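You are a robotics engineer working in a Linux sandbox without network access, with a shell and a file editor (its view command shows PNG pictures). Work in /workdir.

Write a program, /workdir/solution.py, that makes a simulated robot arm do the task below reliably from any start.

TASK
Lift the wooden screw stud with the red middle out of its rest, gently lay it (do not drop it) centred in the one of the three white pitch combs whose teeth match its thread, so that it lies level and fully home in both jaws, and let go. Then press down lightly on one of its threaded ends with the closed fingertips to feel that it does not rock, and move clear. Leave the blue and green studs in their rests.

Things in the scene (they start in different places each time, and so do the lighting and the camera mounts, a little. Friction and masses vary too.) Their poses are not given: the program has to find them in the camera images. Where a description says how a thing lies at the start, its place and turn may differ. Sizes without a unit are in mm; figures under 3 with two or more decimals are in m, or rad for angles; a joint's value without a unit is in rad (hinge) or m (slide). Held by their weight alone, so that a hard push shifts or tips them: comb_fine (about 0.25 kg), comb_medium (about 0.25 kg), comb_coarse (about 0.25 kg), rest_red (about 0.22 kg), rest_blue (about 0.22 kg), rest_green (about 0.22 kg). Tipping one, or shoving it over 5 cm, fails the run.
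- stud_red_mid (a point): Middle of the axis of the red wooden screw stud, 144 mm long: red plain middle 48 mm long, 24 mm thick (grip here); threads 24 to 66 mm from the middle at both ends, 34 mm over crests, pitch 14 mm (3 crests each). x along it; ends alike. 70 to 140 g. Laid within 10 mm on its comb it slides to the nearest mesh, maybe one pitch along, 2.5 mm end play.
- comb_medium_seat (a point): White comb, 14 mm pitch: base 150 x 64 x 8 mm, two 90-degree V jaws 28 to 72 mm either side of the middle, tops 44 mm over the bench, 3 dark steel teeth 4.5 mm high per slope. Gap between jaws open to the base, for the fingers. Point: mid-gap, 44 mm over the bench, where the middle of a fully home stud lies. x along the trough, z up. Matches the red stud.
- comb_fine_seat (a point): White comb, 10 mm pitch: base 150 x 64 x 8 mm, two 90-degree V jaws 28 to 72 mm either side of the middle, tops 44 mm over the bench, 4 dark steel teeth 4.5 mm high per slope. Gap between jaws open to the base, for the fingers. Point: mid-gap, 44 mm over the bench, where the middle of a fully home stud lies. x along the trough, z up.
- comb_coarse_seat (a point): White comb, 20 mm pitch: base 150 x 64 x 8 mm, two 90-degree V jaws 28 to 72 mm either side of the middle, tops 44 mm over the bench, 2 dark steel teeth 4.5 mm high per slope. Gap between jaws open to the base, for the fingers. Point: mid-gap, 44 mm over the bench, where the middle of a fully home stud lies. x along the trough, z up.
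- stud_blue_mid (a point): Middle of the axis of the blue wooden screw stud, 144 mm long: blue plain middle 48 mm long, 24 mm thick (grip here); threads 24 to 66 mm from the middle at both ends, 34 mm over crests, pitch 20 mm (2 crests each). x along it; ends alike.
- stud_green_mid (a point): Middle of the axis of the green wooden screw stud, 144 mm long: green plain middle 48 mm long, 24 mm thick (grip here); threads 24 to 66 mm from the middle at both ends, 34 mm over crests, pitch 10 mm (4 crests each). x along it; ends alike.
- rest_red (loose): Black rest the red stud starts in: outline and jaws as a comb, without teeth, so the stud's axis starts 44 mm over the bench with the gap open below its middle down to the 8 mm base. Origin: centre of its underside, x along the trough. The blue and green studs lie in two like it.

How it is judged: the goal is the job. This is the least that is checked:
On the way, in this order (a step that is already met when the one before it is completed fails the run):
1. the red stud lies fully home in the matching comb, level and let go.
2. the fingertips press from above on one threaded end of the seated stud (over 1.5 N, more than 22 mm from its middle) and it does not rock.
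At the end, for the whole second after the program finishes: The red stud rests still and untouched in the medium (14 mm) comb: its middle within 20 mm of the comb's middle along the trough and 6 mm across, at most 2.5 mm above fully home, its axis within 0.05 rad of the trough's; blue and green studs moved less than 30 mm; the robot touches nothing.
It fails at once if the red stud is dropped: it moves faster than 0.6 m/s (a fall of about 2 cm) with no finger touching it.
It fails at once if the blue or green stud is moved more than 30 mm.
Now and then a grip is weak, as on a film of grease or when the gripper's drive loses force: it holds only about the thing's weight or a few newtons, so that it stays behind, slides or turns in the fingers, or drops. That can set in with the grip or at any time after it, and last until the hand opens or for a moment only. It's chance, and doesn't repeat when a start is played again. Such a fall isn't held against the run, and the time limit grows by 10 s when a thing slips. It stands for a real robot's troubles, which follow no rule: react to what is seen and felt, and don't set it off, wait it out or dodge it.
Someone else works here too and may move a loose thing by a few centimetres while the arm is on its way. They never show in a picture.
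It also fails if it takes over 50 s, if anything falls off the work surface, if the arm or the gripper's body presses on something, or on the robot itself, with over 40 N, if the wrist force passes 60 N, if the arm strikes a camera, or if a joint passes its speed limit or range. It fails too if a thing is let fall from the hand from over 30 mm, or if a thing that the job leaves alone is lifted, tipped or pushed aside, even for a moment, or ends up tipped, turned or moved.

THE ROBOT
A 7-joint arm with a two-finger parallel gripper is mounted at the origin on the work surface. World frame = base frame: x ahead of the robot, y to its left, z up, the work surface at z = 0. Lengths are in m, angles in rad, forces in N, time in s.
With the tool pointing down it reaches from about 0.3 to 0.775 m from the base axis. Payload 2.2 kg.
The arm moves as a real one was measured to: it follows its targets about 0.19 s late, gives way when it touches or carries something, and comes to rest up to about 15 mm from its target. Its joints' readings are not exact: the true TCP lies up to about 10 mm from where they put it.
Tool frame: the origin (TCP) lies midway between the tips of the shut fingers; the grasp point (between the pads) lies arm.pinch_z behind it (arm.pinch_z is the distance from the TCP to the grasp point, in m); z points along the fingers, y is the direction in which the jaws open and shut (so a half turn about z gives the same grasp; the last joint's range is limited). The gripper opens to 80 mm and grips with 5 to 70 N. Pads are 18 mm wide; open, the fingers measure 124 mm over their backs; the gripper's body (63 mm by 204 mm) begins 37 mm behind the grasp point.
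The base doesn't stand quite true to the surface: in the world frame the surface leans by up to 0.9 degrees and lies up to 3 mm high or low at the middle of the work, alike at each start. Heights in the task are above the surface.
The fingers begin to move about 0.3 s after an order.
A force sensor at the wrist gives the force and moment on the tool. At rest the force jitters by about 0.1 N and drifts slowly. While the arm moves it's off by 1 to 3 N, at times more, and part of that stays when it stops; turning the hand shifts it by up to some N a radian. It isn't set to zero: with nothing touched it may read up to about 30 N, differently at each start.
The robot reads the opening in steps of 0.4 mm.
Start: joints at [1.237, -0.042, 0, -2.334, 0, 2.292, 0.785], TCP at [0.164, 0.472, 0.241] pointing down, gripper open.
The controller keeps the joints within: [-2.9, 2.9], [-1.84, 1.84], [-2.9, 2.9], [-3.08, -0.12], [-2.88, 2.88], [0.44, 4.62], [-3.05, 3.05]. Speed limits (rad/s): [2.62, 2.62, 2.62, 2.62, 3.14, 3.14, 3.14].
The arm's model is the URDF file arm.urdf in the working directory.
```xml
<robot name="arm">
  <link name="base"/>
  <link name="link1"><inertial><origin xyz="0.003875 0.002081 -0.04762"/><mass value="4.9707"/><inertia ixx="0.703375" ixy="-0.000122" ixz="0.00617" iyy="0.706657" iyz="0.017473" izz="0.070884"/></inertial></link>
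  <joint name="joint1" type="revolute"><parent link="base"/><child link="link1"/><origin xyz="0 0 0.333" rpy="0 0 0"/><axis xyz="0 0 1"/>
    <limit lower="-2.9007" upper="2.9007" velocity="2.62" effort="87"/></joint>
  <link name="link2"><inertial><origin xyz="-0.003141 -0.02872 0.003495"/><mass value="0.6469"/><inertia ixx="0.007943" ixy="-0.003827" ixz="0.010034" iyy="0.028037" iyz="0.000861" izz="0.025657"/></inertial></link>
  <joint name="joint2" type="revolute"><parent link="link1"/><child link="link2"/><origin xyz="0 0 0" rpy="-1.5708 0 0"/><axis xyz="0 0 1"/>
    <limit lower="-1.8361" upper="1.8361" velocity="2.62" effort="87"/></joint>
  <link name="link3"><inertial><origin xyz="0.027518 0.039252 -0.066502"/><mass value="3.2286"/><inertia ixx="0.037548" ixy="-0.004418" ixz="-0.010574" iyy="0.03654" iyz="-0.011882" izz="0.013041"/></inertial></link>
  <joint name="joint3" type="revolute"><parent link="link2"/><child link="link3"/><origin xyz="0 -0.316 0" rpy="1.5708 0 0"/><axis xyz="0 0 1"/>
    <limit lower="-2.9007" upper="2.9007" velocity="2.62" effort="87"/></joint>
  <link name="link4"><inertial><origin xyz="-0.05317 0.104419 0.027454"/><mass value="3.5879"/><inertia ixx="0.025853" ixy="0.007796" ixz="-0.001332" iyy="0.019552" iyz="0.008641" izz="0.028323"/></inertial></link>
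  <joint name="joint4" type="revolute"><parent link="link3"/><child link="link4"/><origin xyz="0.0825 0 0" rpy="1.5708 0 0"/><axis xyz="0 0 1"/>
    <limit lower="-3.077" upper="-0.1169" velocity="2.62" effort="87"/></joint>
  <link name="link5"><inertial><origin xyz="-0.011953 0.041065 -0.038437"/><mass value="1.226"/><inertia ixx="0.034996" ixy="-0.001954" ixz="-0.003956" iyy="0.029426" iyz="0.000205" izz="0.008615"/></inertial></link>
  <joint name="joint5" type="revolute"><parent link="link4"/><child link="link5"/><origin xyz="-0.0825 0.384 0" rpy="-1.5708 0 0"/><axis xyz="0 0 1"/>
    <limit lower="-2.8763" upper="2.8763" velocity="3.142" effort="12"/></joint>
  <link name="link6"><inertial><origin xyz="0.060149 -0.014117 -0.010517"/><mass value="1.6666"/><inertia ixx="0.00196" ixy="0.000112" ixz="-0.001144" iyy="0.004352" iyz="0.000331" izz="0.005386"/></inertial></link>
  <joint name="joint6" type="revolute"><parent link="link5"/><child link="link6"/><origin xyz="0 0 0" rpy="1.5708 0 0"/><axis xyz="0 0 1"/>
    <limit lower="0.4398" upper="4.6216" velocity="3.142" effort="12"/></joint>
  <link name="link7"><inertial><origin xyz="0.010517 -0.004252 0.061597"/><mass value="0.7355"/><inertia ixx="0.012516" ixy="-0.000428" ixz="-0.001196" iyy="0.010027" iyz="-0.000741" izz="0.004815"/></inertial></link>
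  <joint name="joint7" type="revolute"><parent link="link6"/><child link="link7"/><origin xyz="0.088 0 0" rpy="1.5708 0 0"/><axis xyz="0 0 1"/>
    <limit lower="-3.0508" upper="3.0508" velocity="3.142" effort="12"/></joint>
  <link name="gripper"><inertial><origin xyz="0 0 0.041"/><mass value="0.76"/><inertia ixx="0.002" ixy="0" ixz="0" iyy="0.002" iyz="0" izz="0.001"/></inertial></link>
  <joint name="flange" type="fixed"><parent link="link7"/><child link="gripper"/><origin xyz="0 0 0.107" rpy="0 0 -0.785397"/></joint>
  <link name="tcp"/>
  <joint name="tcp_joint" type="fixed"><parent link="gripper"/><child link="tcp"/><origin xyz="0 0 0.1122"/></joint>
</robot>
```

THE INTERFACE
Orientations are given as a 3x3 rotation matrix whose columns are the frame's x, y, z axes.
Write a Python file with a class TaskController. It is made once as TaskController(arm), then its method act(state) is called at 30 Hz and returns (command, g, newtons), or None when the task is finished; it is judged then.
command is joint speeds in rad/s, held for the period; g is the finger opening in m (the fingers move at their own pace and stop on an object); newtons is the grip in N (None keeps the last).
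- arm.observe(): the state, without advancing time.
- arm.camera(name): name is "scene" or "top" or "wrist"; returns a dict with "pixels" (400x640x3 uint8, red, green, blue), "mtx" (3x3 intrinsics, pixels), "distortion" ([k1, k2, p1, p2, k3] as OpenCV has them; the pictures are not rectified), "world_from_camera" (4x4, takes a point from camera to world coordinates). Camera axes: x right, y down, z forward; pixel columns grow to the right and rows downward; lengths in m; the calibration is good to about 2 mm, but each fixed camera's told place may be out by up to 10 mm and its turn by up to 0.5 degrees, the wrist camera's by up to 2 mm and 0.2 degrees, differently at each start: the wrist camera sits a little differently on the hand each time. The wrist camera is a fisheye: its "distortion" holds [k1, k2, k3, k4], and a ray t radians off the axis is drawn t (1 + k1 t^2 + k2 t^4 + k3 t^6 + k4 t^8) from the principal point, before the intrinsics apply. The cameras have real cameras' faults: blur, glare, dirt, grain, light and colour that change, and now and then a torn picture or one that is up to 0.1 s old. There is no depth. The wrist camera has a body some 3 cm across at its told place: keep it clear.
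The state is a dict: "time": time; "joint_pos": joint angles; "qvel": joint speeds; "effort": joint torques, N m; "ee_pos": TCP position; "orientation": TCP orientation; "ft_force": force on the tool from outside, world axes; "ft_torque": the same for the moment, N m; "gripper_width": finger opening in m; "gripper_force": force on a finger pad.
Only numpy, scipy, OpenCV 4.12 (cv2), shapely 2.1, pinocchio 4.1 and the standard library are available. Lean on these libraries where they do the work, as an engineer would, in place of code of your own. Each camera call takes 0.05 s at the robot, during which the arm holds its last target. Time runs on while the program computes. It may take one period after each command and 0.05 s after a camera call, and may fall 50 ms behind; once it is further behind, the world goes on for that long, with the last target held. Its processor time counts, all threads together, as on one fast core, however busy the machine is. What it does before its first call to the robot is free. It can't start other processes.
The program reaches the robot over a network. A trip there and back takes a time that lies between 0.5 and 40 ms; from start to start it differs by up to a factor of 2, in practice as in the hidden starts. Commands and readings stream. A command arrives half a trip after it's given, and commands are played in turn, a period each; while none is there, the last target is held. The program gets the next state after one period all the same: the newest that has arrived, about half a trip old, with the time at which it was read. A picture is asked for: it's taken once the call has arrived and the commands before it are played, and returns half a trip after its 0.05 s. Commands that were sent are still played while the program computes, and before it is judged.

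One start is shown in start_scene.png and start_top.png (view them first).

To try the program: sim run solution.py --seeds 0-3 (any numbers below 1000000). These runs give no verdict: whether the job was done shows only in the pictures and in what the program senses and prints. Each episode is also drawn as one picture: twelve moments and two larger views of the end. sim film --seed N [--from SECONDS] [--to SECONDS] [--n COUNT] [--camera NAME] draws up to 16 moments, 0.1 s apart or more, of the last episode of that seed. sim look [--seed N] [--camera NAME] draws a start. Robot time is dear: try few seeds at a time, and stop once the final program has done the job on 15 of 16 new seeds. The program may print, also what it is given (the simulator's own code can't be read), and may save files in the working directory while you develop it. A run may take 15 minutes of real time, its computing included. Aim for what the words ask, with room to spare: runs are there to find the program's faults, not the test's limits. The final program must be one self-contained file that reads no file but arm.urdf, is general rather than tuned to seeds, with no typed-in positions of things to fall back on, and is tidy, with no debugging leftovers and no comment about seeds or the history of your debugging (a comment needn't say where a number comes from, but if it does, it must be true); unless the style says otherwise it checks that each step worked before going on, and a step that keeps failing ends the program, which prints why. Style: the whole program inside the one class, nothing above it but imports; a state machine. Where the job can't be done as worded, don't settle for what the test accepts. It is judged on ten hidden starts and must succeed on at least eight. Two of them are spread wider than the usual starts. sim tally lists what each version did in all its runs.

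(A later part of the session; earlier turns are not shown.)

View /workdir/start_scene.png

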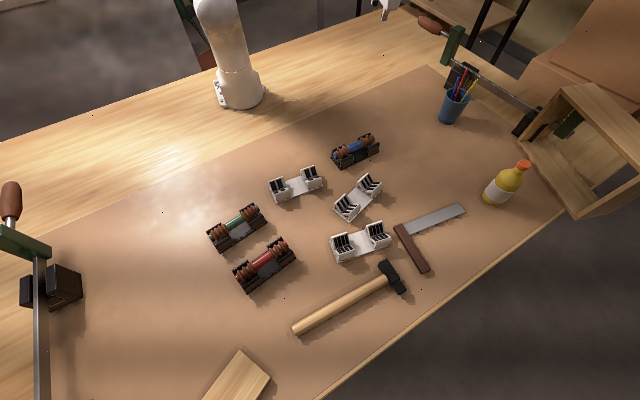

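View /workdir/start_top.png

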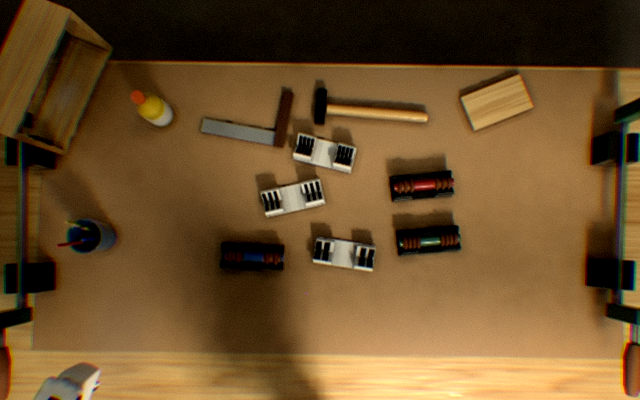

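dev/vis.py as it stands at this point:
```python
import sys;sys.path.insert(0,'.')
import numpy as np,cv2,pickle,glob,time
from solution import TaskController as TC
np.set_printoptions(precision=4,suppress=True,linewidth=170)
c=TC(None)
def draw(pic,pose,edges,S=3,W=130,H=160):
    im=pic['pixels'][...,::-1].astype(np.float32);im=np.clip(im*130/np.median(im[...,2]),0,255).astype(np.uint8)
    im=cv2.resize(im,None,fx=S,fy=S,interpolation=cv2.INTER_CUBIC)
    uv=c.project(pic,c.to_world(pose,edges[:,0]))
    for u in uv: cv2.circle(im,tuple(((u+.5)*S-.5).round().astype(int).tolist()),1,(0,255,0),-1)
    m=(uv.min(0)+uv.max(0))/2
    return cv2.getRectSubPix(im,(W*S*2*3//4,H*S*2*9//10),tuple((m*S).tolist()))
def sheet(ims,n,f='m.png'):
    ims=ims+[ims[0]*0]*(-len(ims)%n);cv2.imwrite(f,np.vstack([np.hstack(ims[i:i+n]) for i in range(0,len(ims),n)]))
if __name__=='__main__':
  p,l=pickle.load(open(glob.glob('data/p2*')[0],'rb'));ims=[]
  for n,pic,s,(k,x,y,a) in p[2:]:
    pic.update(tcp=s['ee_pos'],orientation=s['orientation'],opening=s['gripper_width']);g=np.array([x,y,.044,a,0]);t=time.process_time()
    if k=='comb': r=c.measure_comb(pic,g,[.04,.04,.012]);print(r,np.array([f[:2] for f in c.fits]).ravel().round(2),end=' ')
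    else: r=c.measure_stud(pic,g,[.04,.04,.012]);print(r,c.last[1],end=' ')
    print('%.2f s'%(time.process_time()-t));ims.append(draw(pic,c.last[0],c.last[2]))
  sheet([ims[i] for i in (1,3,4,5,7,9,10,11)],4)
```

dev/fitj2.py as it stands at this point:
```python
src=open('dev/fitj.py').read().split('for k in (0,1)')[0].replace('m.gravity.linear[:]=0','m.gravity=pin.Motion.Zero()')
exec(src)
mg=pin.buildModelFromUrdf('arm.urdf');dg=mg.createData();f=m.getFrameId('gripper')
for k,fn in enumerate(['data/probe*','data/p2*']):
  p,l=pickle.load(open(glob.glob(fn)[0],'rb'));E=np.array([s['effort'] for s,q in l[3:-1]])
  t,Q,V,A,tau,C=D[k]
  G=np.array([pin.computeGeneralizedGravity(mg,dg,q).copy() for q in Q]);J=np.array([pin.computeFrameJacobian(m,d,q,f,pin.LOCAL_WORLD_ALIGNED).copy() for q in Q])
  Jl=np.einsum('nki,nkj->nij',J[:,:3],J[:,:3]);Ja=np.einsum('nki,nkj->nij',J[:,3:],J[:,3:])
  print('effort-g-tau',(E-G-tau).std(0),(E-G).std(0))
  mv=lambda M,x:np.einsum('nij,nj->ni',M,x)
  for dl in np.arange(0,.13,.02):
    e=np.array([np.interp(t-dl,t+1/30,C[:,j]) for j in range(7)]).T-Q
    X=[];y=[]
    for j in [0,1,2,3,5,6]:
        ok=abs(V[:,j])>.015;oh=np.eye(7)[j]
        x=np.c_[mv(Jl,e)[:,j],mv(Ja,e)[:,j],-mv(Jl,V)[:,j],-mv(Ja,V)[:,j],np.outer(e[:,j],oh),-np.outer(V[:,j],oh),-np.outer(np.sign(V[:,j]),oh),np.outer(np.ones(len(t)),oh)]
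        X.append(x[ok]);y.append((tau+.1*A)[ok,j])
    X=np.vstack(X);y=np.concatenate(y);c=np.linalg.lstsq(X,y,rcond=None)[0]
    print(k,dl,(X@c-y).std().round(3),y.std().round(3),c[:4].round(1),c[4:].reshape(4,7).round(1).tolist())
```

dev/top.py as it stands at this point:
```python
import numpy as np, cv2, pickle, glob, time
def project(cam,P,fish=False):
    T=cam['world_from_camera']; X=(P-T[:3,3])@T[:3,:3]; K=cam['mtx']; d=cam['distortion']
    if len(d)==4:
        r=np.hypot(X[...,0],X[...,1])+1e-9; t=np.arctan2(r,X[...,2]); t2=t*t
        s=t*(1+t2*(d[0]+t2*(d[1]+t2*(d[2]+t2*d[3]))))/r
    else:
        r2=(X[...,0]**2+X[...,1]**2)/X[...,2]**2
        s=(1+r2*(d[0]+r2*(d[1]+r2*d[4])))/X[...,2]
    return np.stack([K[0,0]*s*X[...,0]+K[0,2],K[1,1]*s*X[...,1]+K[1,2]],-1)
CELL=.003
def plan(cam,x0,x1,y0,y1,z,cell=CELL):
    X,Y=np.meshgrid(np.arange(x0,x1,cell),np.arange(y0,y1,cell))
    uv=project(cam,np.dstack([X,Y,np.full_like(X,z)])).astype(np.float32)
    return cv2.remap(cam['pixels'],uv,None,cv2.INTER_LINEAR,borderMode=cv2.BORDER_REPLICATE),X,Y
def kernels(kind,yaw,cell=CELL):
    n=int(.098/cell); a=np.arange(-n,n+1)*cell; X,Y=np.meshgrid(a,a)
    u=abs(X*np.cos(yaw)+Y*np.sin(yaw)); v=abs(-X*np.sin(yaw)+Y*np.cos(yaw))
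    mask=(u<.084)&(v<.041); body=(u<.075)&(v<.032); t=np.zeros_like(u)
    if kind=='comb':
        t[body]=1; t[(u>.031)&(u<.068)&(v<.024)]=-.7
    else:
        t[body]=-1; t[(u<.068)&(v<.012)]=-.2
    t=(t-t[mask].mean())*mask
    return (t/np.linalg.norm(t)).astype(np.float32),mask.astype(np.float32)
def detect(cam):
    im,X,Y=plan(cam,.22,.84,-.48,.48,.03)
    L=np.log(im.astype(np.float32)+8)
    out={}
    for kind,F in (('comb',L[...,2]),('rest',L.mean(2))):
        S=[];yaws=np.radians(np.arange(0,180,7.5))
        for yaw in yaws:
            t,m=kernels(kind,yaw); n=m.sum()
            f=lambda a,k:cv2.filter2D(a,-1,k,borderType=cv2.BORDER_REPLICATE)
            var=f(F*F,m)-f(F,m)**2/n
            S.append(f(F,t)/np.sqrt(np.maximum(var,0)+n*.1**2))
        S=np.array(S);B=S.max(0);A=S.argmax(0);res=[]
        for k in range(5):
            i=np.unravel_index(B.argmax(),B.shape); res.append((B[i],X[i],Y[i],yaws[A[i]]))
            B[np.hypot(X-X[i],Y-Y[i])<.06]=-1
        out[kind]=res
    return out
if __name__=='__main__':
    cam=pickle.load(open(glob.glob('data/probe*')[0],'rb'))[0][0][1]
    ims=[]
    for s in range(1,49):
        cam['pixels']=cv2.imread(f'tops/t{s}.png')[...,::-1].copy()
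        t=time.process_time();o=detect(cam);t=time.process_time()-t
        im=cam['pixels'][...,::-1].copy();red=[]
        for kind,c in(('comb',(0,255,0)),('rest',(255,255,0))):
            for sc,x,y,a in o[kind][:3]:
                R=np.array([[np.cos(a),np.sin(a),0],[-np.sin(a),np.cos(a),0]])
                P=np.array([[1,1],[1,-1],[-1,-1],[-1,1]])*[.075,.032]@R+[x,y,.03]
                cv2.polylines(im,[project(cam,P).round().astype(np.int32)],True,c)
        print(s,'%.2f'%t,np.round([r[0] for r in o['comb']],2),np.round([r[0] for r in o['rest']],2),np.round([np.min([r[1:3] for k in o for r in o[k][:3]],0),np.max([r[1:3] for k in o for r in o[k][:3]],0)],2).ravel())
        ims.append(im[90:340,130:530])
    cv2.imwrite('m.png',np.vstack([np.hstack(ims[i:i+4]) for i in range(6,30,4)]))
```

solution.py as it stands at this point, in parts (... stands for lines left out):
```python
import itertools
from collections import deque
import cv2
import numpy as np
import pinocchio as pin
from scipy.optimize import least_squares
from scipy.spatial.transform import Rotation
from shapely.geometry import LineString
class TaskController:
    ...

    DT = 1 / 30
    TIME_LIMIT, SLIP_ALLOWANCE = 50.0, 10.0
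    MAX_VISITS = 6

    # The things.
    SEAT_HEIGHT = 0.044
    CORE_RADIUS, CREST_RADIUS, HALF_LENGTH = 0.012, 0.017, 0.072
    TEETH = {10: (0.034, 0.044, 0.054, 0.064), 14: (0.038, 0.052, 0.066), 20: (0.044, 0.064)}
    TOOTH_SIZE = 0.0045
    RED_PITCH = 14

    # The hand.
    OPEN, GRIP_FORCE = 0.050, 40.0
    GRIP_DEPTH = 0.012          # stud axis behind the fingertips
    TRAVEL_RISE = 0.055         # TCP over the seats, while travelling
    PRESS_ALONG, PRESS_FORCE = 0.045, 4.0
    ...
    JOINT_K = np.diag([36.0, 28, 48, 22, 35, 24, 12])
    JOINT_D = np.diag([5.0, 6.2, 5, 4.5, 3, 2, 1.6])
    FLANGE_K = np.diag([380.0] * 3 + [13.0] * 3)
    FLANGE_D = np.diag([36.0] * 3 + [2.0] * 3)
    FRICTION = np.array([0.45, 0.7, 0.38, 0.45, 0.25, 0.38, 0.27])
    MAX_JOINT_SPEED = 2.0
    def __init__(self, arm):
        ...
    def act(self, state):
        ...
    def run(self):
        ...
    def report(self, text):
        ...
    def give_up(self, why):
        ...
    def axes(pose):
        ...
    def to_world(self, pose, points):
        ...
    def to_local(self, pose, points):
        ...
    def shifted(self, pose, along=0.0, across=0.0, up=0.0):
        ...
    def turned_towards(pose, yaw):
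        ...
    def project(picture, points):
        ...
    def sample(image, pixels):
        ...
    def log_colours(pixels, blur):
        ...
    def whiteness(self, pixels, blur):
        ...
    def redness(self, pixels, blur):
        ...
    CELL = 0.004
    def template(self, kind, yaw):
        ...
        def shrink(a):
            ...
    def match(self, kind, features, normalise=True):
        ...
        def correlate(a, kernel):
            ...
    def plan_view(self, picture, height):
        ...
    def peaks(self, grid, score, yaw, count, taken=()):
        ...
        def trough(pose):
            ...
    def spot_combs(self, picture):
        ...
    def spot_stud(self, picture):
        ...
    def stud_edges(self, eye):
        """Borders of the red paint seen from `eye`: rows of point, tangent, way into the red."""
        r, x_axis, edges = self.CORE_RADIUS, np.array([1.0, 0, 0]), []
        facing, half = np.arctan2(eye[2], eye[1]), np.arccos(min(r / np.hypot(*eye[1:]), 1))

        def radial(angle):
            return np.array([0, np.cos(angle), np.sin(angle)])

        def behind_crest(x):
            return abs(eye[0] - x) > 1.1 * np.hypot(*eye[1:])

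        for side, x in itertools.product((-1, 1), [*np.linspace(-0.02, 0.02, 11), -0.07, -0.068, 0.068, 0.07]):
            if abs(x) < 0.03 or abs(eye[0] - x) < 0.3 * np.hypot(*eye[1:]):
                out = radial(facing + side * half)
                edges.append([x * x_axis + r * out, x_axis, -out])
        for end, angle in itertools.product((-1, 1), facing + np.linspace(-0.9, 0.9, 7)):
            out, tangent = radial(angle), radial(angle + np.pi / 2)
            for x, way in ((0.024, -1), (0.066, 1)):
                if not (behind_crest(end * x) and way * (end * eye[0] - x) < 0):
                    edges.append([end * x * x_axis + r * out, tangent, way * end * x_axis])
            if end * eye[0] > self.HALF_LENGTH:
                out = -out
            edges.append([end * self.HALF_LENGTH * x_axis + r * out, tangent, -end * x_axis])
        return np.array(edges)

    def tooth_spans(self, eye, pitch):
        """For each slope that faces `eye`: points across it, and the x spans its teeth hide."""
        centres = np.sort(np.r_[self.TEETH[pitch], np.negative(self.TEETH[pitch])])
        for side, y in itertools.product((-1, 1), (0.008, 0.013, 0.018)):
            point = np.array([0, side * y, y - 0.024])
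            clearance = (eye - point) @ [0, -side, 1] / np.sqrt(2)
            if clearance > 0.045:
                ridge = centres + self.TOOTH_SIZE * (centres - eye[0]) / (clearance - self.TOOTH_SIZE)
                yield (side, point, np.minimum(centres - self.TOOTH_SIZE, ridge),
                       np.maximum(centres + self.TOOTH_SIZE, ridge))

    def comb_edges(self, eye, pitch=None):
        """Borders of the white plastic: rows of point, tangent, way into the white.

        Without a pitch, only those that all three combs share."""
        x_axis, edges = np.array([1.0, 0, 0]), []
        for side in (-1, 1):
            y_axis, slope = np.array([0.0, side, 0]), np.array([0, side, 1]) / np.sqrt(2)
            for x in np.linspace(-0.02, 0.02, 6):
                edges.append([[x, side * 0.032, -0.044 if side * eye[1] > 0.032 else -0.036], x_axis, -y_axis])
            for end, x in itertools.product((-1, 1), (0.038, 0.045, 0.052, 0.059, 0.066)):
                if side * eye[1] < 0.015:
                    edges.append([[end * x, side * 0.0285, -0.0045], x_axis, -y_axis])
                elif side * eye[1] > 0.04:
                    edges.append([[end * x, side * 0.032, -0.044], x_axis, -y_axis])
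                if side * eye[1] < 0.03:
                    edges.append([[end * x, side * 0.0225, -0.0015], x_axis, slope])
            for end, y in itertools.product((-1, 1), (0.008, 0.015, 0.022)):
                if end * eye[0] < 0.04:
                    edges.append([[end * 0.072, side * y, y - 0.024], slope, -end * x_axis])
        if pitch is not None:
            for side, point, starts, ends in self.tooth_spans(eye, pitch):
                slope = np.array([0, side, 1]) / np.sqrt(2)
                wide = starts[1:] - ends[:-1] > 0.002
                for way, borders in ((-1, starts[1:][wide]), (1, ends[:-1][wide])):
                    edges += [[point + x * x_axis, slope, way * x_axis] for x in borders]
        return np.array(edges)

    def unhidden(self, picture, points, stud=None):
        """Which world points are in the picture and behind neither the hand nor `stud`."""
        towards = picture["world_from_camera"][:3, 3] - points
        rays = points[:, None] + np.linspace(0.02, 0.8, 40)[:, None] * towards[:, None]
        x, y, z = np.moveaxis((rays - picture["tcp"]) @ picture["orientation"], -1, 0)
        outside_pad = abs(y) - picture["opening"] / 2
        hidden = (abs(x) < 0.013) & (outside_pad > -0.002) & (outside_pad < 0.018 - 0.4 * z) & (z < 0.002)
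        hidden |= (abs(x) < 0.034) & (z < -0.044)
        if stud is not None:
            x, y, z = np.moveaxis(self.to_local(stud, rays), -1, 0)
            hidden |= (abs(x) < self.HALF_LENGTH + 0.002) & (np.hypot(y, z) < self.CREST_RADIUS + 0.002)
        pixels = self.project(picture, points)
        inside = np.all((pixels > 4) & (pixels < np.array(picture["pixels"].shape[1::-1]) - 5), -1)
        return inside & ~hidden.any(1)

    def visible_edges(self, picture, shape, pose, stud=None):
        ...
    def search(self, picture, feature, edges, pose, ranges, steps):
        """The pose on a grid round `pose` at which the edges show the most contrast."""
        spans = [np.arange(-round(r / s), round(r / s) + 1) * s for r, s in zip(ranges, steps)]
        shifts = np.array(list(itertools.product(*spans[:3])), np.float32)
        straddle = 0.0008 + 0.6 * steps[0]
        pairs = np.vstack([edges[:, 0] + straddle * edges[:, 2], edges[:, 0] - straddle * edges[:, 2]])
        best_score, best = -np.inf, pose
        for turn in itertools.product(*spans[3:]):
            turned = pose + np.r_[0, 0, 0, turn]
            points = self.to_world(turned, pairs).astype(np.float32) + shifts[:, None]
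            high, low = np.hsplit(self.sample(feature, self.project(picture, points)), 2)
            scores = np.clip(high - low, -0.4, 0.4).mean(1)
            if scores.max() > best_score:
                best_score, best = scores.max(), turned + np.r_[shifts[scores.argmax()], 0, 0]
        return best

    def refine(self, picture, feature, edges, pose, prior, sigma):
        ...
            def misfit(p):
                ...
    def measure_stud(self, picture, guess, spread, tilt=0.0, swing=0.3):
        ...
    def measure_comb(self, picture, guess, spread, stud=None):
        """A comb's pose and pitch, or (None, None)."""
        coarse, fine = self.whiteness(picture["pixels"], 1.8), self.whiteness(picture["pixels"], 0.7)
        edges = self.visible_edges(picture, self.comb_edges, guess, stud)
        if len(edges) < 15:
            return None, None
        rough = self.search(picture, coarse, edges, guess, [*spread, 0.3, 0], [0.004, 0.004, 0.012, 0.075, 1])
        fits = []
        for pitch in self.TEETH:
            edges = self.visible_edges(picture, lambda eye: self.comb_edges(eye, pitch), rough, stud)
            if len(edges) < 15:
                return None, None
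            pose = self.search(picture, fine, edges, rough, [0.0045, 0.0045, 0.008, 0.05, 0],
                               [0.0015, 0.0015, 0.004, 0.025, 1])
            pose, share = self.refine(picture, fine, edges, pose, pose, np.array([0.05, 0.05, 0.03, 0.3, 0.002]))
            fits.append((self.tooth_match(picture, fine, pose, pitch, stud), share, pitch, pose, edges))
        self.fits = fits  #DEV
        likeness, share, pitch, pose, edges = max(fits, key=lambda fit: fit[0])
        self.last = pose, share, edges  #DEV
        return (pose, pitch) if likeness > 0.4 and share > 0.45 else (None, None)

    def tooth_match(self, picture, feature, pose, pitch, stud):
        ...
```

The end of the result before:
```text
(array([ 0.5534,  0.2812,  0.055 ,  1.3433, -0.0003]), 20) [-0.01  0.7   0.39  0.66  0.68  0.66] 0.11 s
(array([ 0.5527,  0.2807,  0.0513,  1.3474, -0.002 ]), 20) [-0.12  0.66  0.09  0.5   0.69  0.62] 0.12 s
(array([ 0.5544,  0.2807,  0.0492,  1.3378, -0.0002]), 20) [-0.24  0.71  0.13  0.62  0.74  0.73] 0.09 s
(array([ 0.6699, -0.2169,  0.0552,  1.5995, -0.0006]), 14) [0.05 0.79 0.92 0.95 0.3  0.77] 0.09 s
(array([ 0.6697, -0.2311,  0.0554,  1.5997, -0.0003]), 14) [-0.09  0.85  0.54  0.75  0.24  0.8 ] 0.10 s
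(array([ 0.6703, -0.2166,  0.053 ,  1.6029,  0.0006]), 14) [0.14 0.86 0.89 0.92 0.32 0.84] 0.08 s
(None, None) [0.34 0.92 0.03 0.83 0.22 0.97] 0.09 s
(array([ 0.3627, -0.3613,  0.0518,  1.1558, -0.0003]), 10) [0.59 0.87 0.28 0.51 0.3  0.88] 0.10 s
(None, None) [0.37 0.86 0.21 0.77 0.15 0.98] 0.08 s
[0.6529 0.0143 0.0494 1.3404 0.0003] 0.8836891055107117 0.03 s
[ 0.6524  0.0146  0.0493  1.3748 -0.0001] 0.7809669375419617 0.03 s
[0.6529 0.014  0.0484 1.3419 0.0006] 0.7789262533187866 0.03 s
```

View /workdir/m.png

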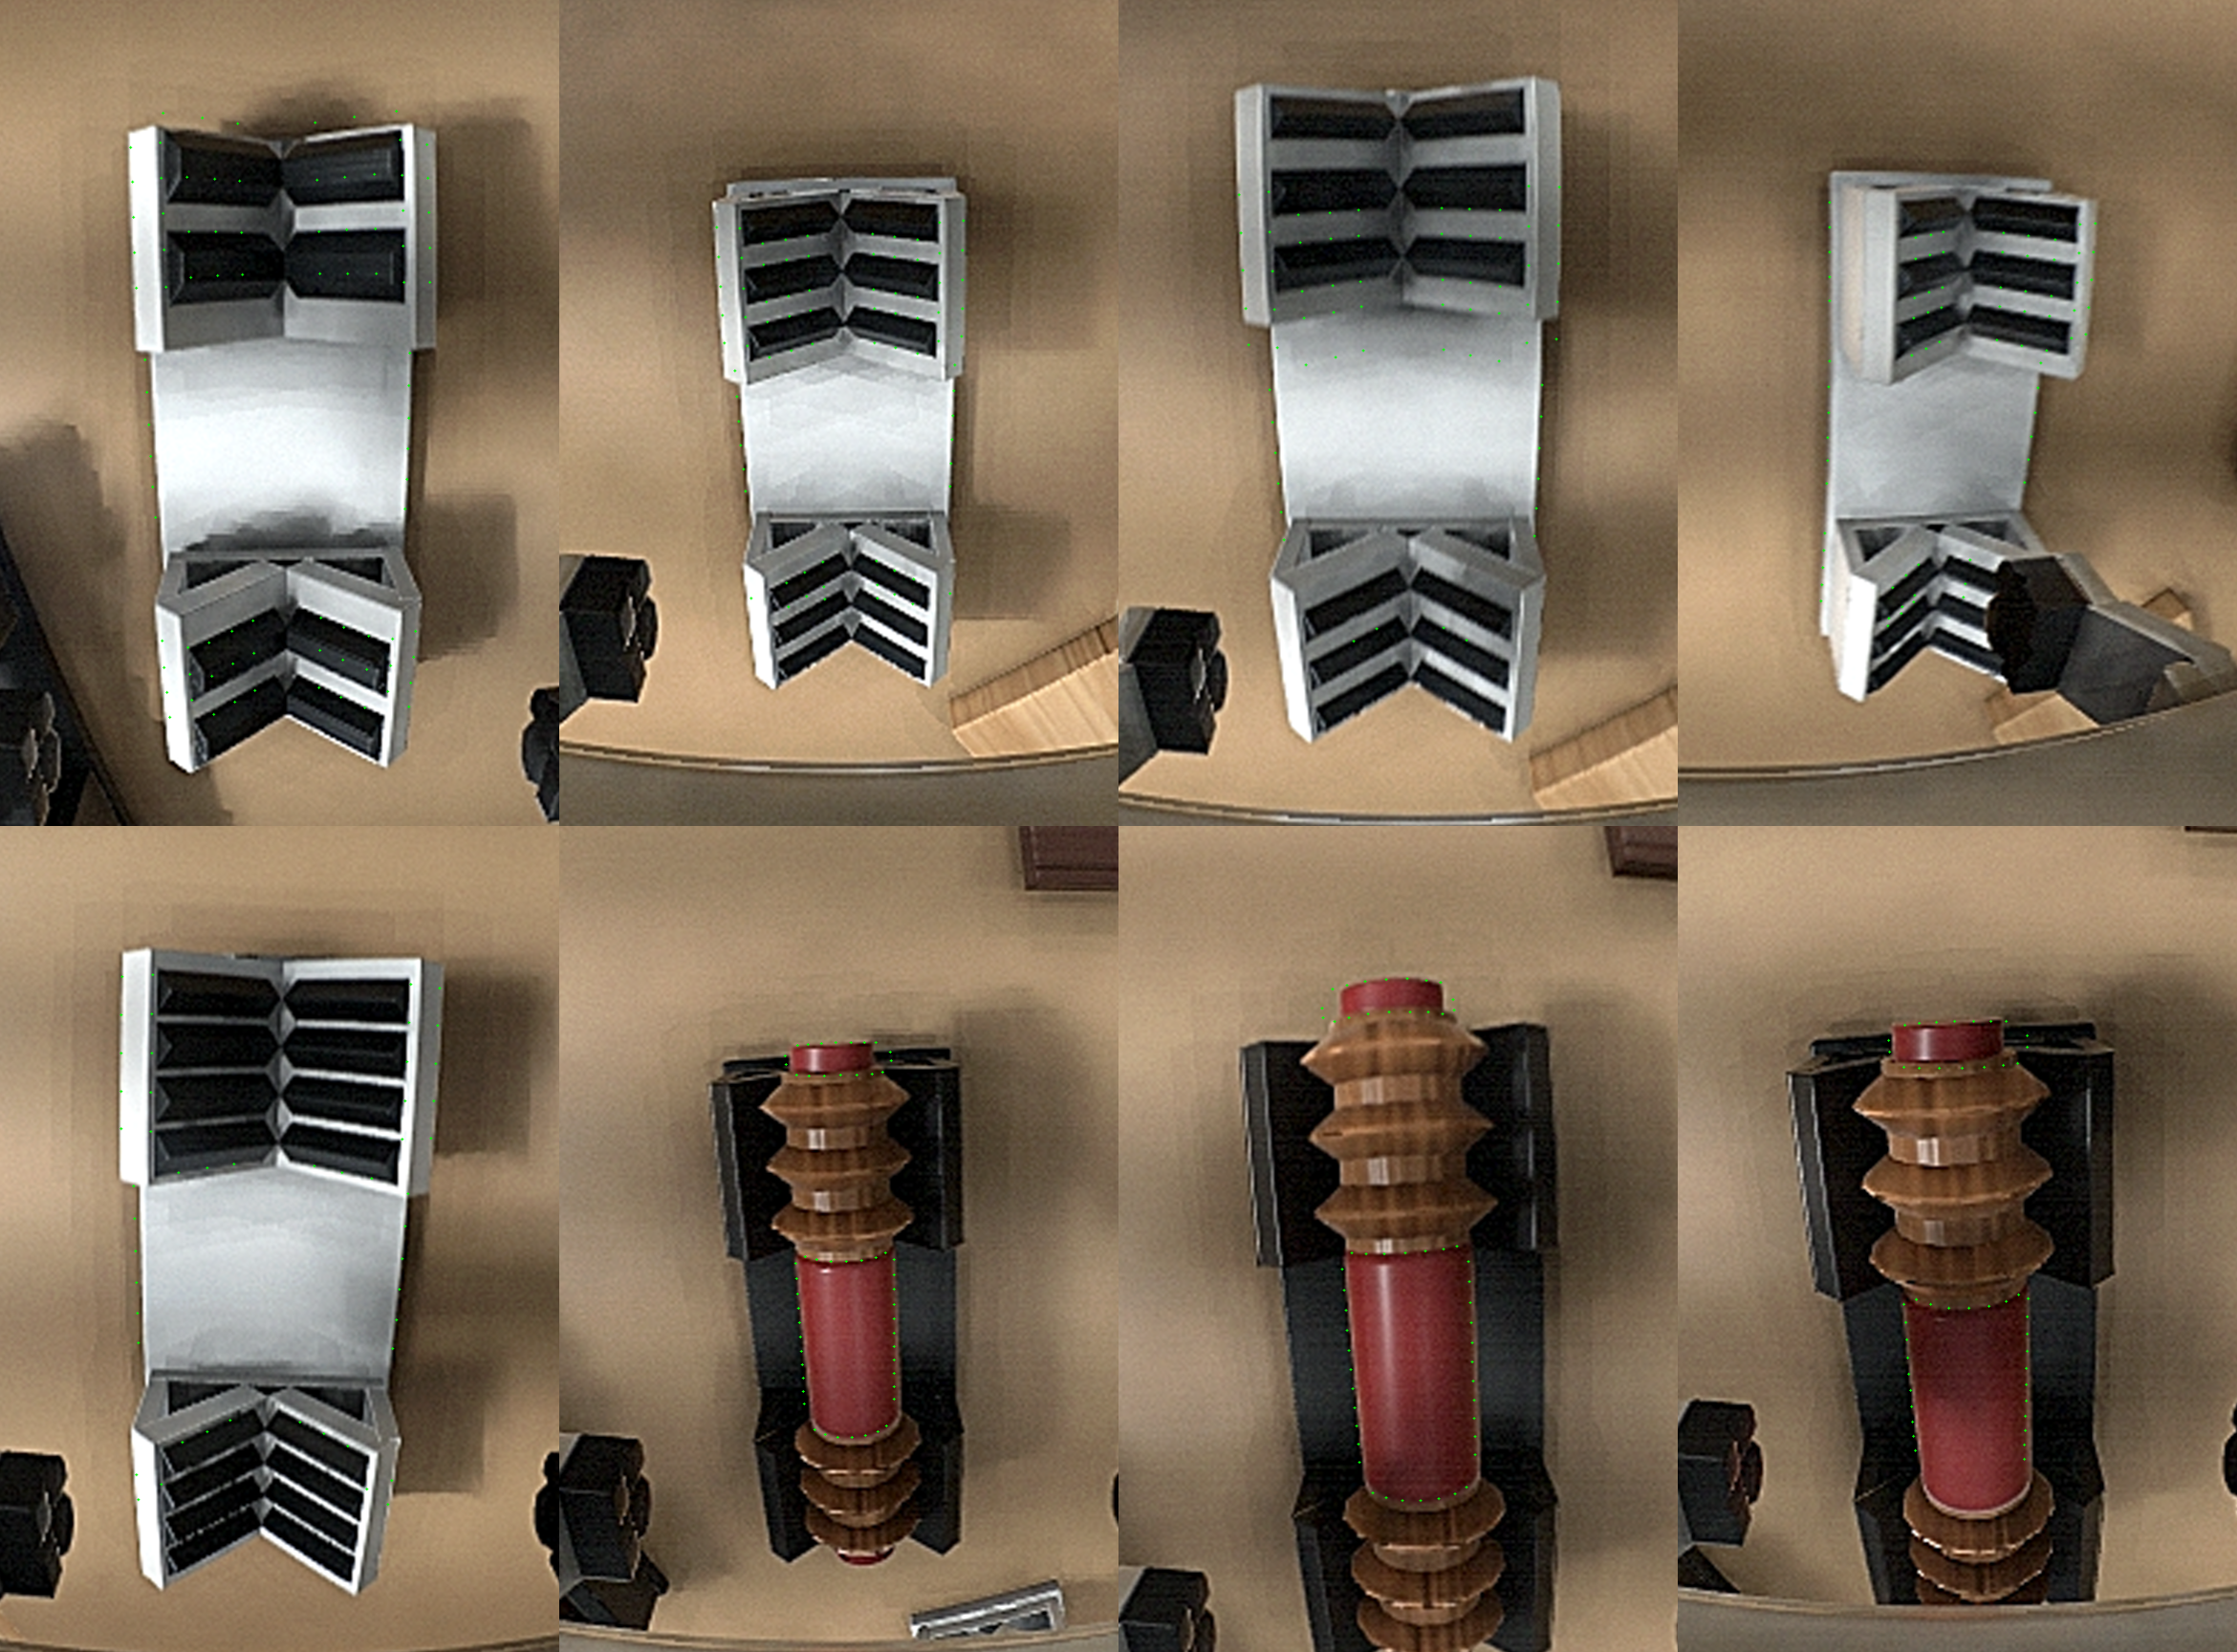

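```bash
cd /workdir; cat > dev/geo.py <<'E'
from vis import *
p,l=pickle.load(open(glob.glob('data/p2*')[0],'rb'));P=[x[1] for x in p[2:]]
from scipy.optimize import least_squares
def unwrap(pic,pose,z):
    x,y=np.meshgrid(np.arange(-.08,.08,.0002),np.arange(-.036,.036,.0002))
    im=c.sample(pic['pixels'][...,::-1].copy(),c.project(pic,c.to_world(pose,np.dstack([x,y,z(y)]).reshape(-1,3)).reshape(*x.shape,3)))
    im=np.clip(im*2.,0,255).astype(np.uint8)
    for k in range(-70,80,10): cv2.line(im,(400+k*5,170),(400+k*5,190),(0,255,0))
    for k in (-72,-28,28,72): cv2.line(im,(400+k*5,0),(400+k*5,360),(0,0,255))
    for k in (-28,-24,24,28): cv2.line(im,(0,180+k*5),(800,180+k*5),(255,0,0))
    return im
ims=[]
for i,pose in [(0,[.5534,.2812,.052,1.3433,0]),(3,[.6699,-.2169,.054,1.5995,0]),(6,[.3627,-.358,.0518,1.1558,0])]:
    for k in (0,1): ims.append(unwrap(P[i+k],np.array(pose),lambda y:np.minimum(abs(y)-.024,.024-abs(y))))
sheet(ims,2)
E
python3 dev/geo.py
```

View /workdir/m.png

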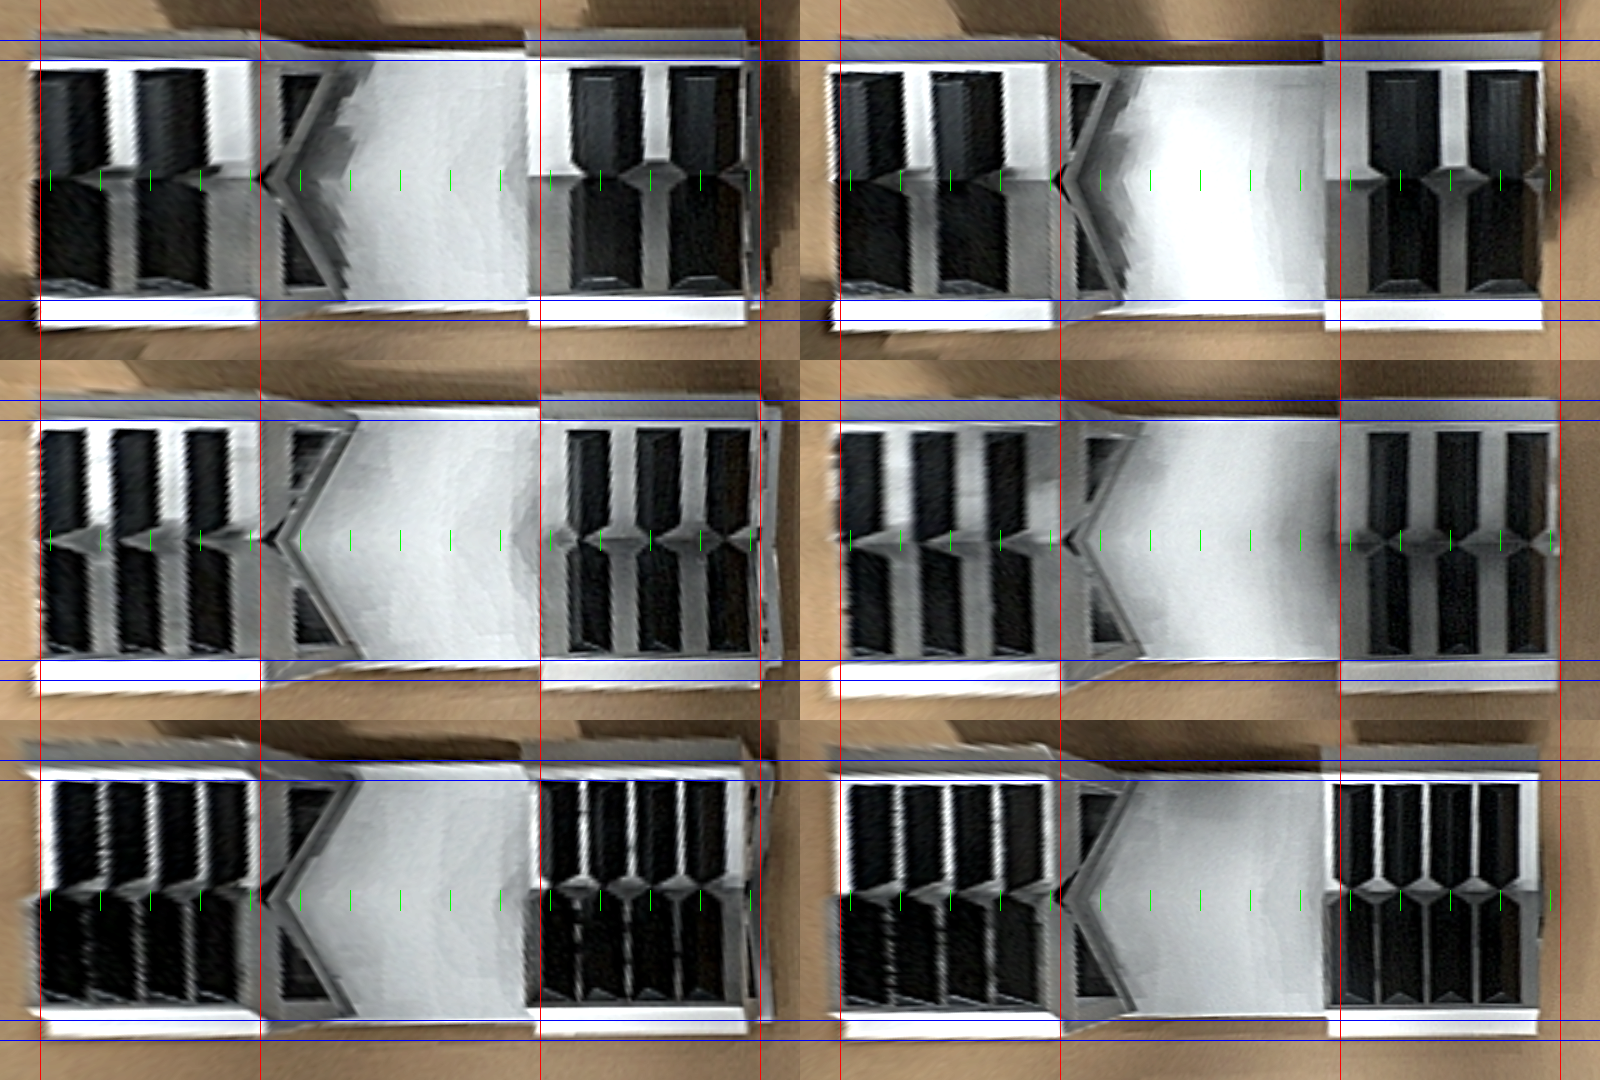

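```bash
cd /workdir; cat > dev/edit1.py <<'E'
s=open('solution.py').read()
def rep(a,b):
    global s
    assert s.count(a)==1,(a,s.count(a)); s=s.replace(a,b)
def between(a,b,new):
    global s
    i=s.index(a);j=s.index(b,i);s=s[:i]+new+s[j:]
rep("CORE_RADIUS, CREST_RADIUS, HALF_LENGTH = 0.012, 0.017, 0.072","CORE_RADIUS, STUB_RADIUS, CREST_RADIUS, HALF_LENGTH = 0.012, 0.010, 0.017, 0.072")
rep("    TOOTH_SIZE = 0.0045\n","    TOOTH_HALF_WIDTH = {10: 0.00425, 14: 0.00425, 20: 0.00725}\n    TOOTH_HEIGHT = 0.0045\n")
between("        r, x_axis, edges = self.CORE","    def tooth_spans",'''        x_axis, edges = np.array([1.0, 0, 0]), []
        core, stub, tip = self.CORE_RADIUS, self.STUB_RADIUS, self.HALF_LENGTH
        facing, distance = np.arctan2(eye[2], eye[1]), np.hypot(*eye[1:])

        def radial(angle):
            return np.array([0, np.cos(angle), np.sin(angle)])

        for side, x in itertools.product((-1, 1), [*np.linspace(-0.02, 0.02, 11), -0.071, -0.069, 0.069, 0.071]):
            if abs(x) < 0.024 or abs(eye[0] - x) < 0.4 * distance:
                radius = core if abs(x) < 0.024 else stub
                out = radial(facing + side * np.arccos(min(radius / distance, 1)))
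                edges.append([x * x_axis + radius * out, x_axis, -out])
        for end, angle in itertools.product((-1, 1), facing + np.linspace(-0.75, 0.75, 7)):
            out, tangent, outward = radial(angle), radial(angle + np.pi / 2), end * x_axis
            beyond = end * eye[0]
            if beyond - 0.024 < 1.1 * distance:
                edges.append([0.024 * outward + core * out, tangent, -outward])
            if 0.066 - beyond < 1.1 * distance:
                edges.append([0.066 * outward + (core if beyond < 0.066 else stub) * out, tangent, outward])
                edges.append([tip * outward + (stub if beyond < tip else -stub) * out, tangent, -outward])
        return np.array(edges)

''')
between("                ridge = centres","    def comb_edges",'''                ridge = centres + self.TOOTH_HEIGHT * (centres - eye[0]) / (clearance - self.TOOTH_HEIGHT)
                foot, flat = self.TOOTH_HALF_WIDTH[pitch], max(self.TOOTH_HALF_WIDTH[pitch] - self.TOOTH_HEIGHT, 0)
                yield side, point, np.minimum(centres - foot, ridge - flat), np.maximum(centres + foot, ridge + flat)

''')
rep("side * 0.0285, -0.0045]","side * 0.0297, -0.0057]")
rep("side * 0.0225, -0.0015]","side * 0.0224, -0.0016]")
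rep("ends[:-1] > 0.002","ends[:-1] > 0.001")
rep("(abs(x) < 0.034) & (z < -0.044)","(x < 0.018) & (z < -0.044)")
rep("np.array(list(itertools.product(*spans[:3])), np.float32)","(np.array(list(itertools.product(*spans[:3]))) @ self.axes(pose * [1, 1, 1, 1, 0]).T).astype(np.float32)")
rep("straddle = 0.0008 + 0.6 * steps[0]","straddle = 0.75 * steps[0]")
rep('''        fits = []
''','''        sigma, fits = np.array([0.05, 0.05, 0.03, 0.3, 0.002]), []
        rough, _ = self.refine(picture, coarse, edges, rough, rough, sigma / [10, 10, 5, 1, 1])
''')
between("            pose = self.search(picture, fine, edges, rough","            fits.append",'''            pose = self.search(picture, fine, edges, rough, [min(spread[0], 0.022), 0.001, 0.009, 0, 0],
                               [0.001, 0.001, 0.003, 1, 1])
            edges = self.visible_edges(picture, lambda eye: self.comb_edges(eye, pitch), pose, stud)
            pose, share = self.refine(picture, fine, edges, pose, pose, sigma)
''')
rep("likeness > 0.4 and share > 0.45","likeness > 0.55 and share > 0.45")
open('solution.py','w').write(s)
E
python3 dev/edit1.py; OMP_NUM_THREADS=1 python3 dev/vis.py
cat > dev/top2.py <<'E'
from vis import *
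cam=pickle.load(open(glob.glob('data/probe*')[0],'rb'))[0][0][1];ims=[]
for s in range(1,49):
    cam['pixels']=cv2.imread(f'tops/t{s}.png')[...,::-1].copy()
    t=time.process_time();combs,rests=c.spot_combs(cam);st=c.spot_stud(cam);t=time.process_time()-t
    im=cam['pixels'][...,::-1].copy()
    for L,col,w in((combs[:3],(0,255,0),.032),(rests,(255,255,0),.032),(st[:1],(0,0,255),.018)):
        for p in L: cv2.polylines(im,[c.project(cam,c.to_world(p,np.array([[1,1,0],[1,-1,0],[-1,-1,0],[-1,1,0]])*[.075,w,0])).round().astype(np.int32)],True,col)
    ims.append(im[110:330,150:510])
print(t);sheet(ims,6,'m2.png')
E
OMP_NUM_THREADS=1 python3 dev/top2.py
```

View /workdir/m2.png

```text
(array([ 0.5529,  0.2781,  0.0505,  1.339 , -0.0011]), 20) [ 0.14  0.58 -0.08  0.63  0.92  0.87] 0.15 s
(array([ 0.5523,  0.2782,  0.0507,  1.3394, -0.0012]), 20) [0.2  0.5  0.22 0.61 0.92 0.88] 0.15 s
(array([0.5536, 0.2789, 0.0494, 1.3314, 0.0002]), 20) [0.13 0.5  0.12 0.61 0.87 0.93] 0.12 s
(array([ 0.6696, -0.2172,  0.0541,  1.5939,  0.0003]), 14) [0.01 0.69 0.94 0.89 0.28 0.7 ] 0.15 s
(array([ 0.6691, -0.2173,  0.0539,  1.5945,  0.001 ]), 14) [0.14 0.7  0.93 0.87 0.23 0.56] 0.16 s
(array([ 0.6702, -0.2167,  0.0528,  1.5996,  0.001 ]), 14) [0.03 0.65 0.9  0.9  0.28 0.74] 0.12 s
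(array([ 0.3631, -0.362 ,  0.0496,  1.1508, -0.0006]), 10) [ 0.82  0.92 -0.03  0.67  0.33  0.82] 0.15 s
(array([ 0.3624, -0.3622,  0.0492,  1.1506,  0.0003]), 10) [0.85 0.9  0.08 0.65 0.3  0.75] 0.15 s
(array([ 0.3638, -0.3617,  0.0486,  1.1494,  0.0011]), 10) [0.85 0.96 0.13 0.71 0.38 0.7 ] 0.12 s
[0.6529 0.0144 0.05   1.3694 0.0005] 0.9406440854072571 0.04 s
[0.6524 0.0148 0.0501 1.3744 0.0001] 0.8916984796524048 0.04 s
[0.6528 0.0141 0.0489 1.3654 0.0007] 0.8862205743789673 0.03 s
0.484044315000002
```

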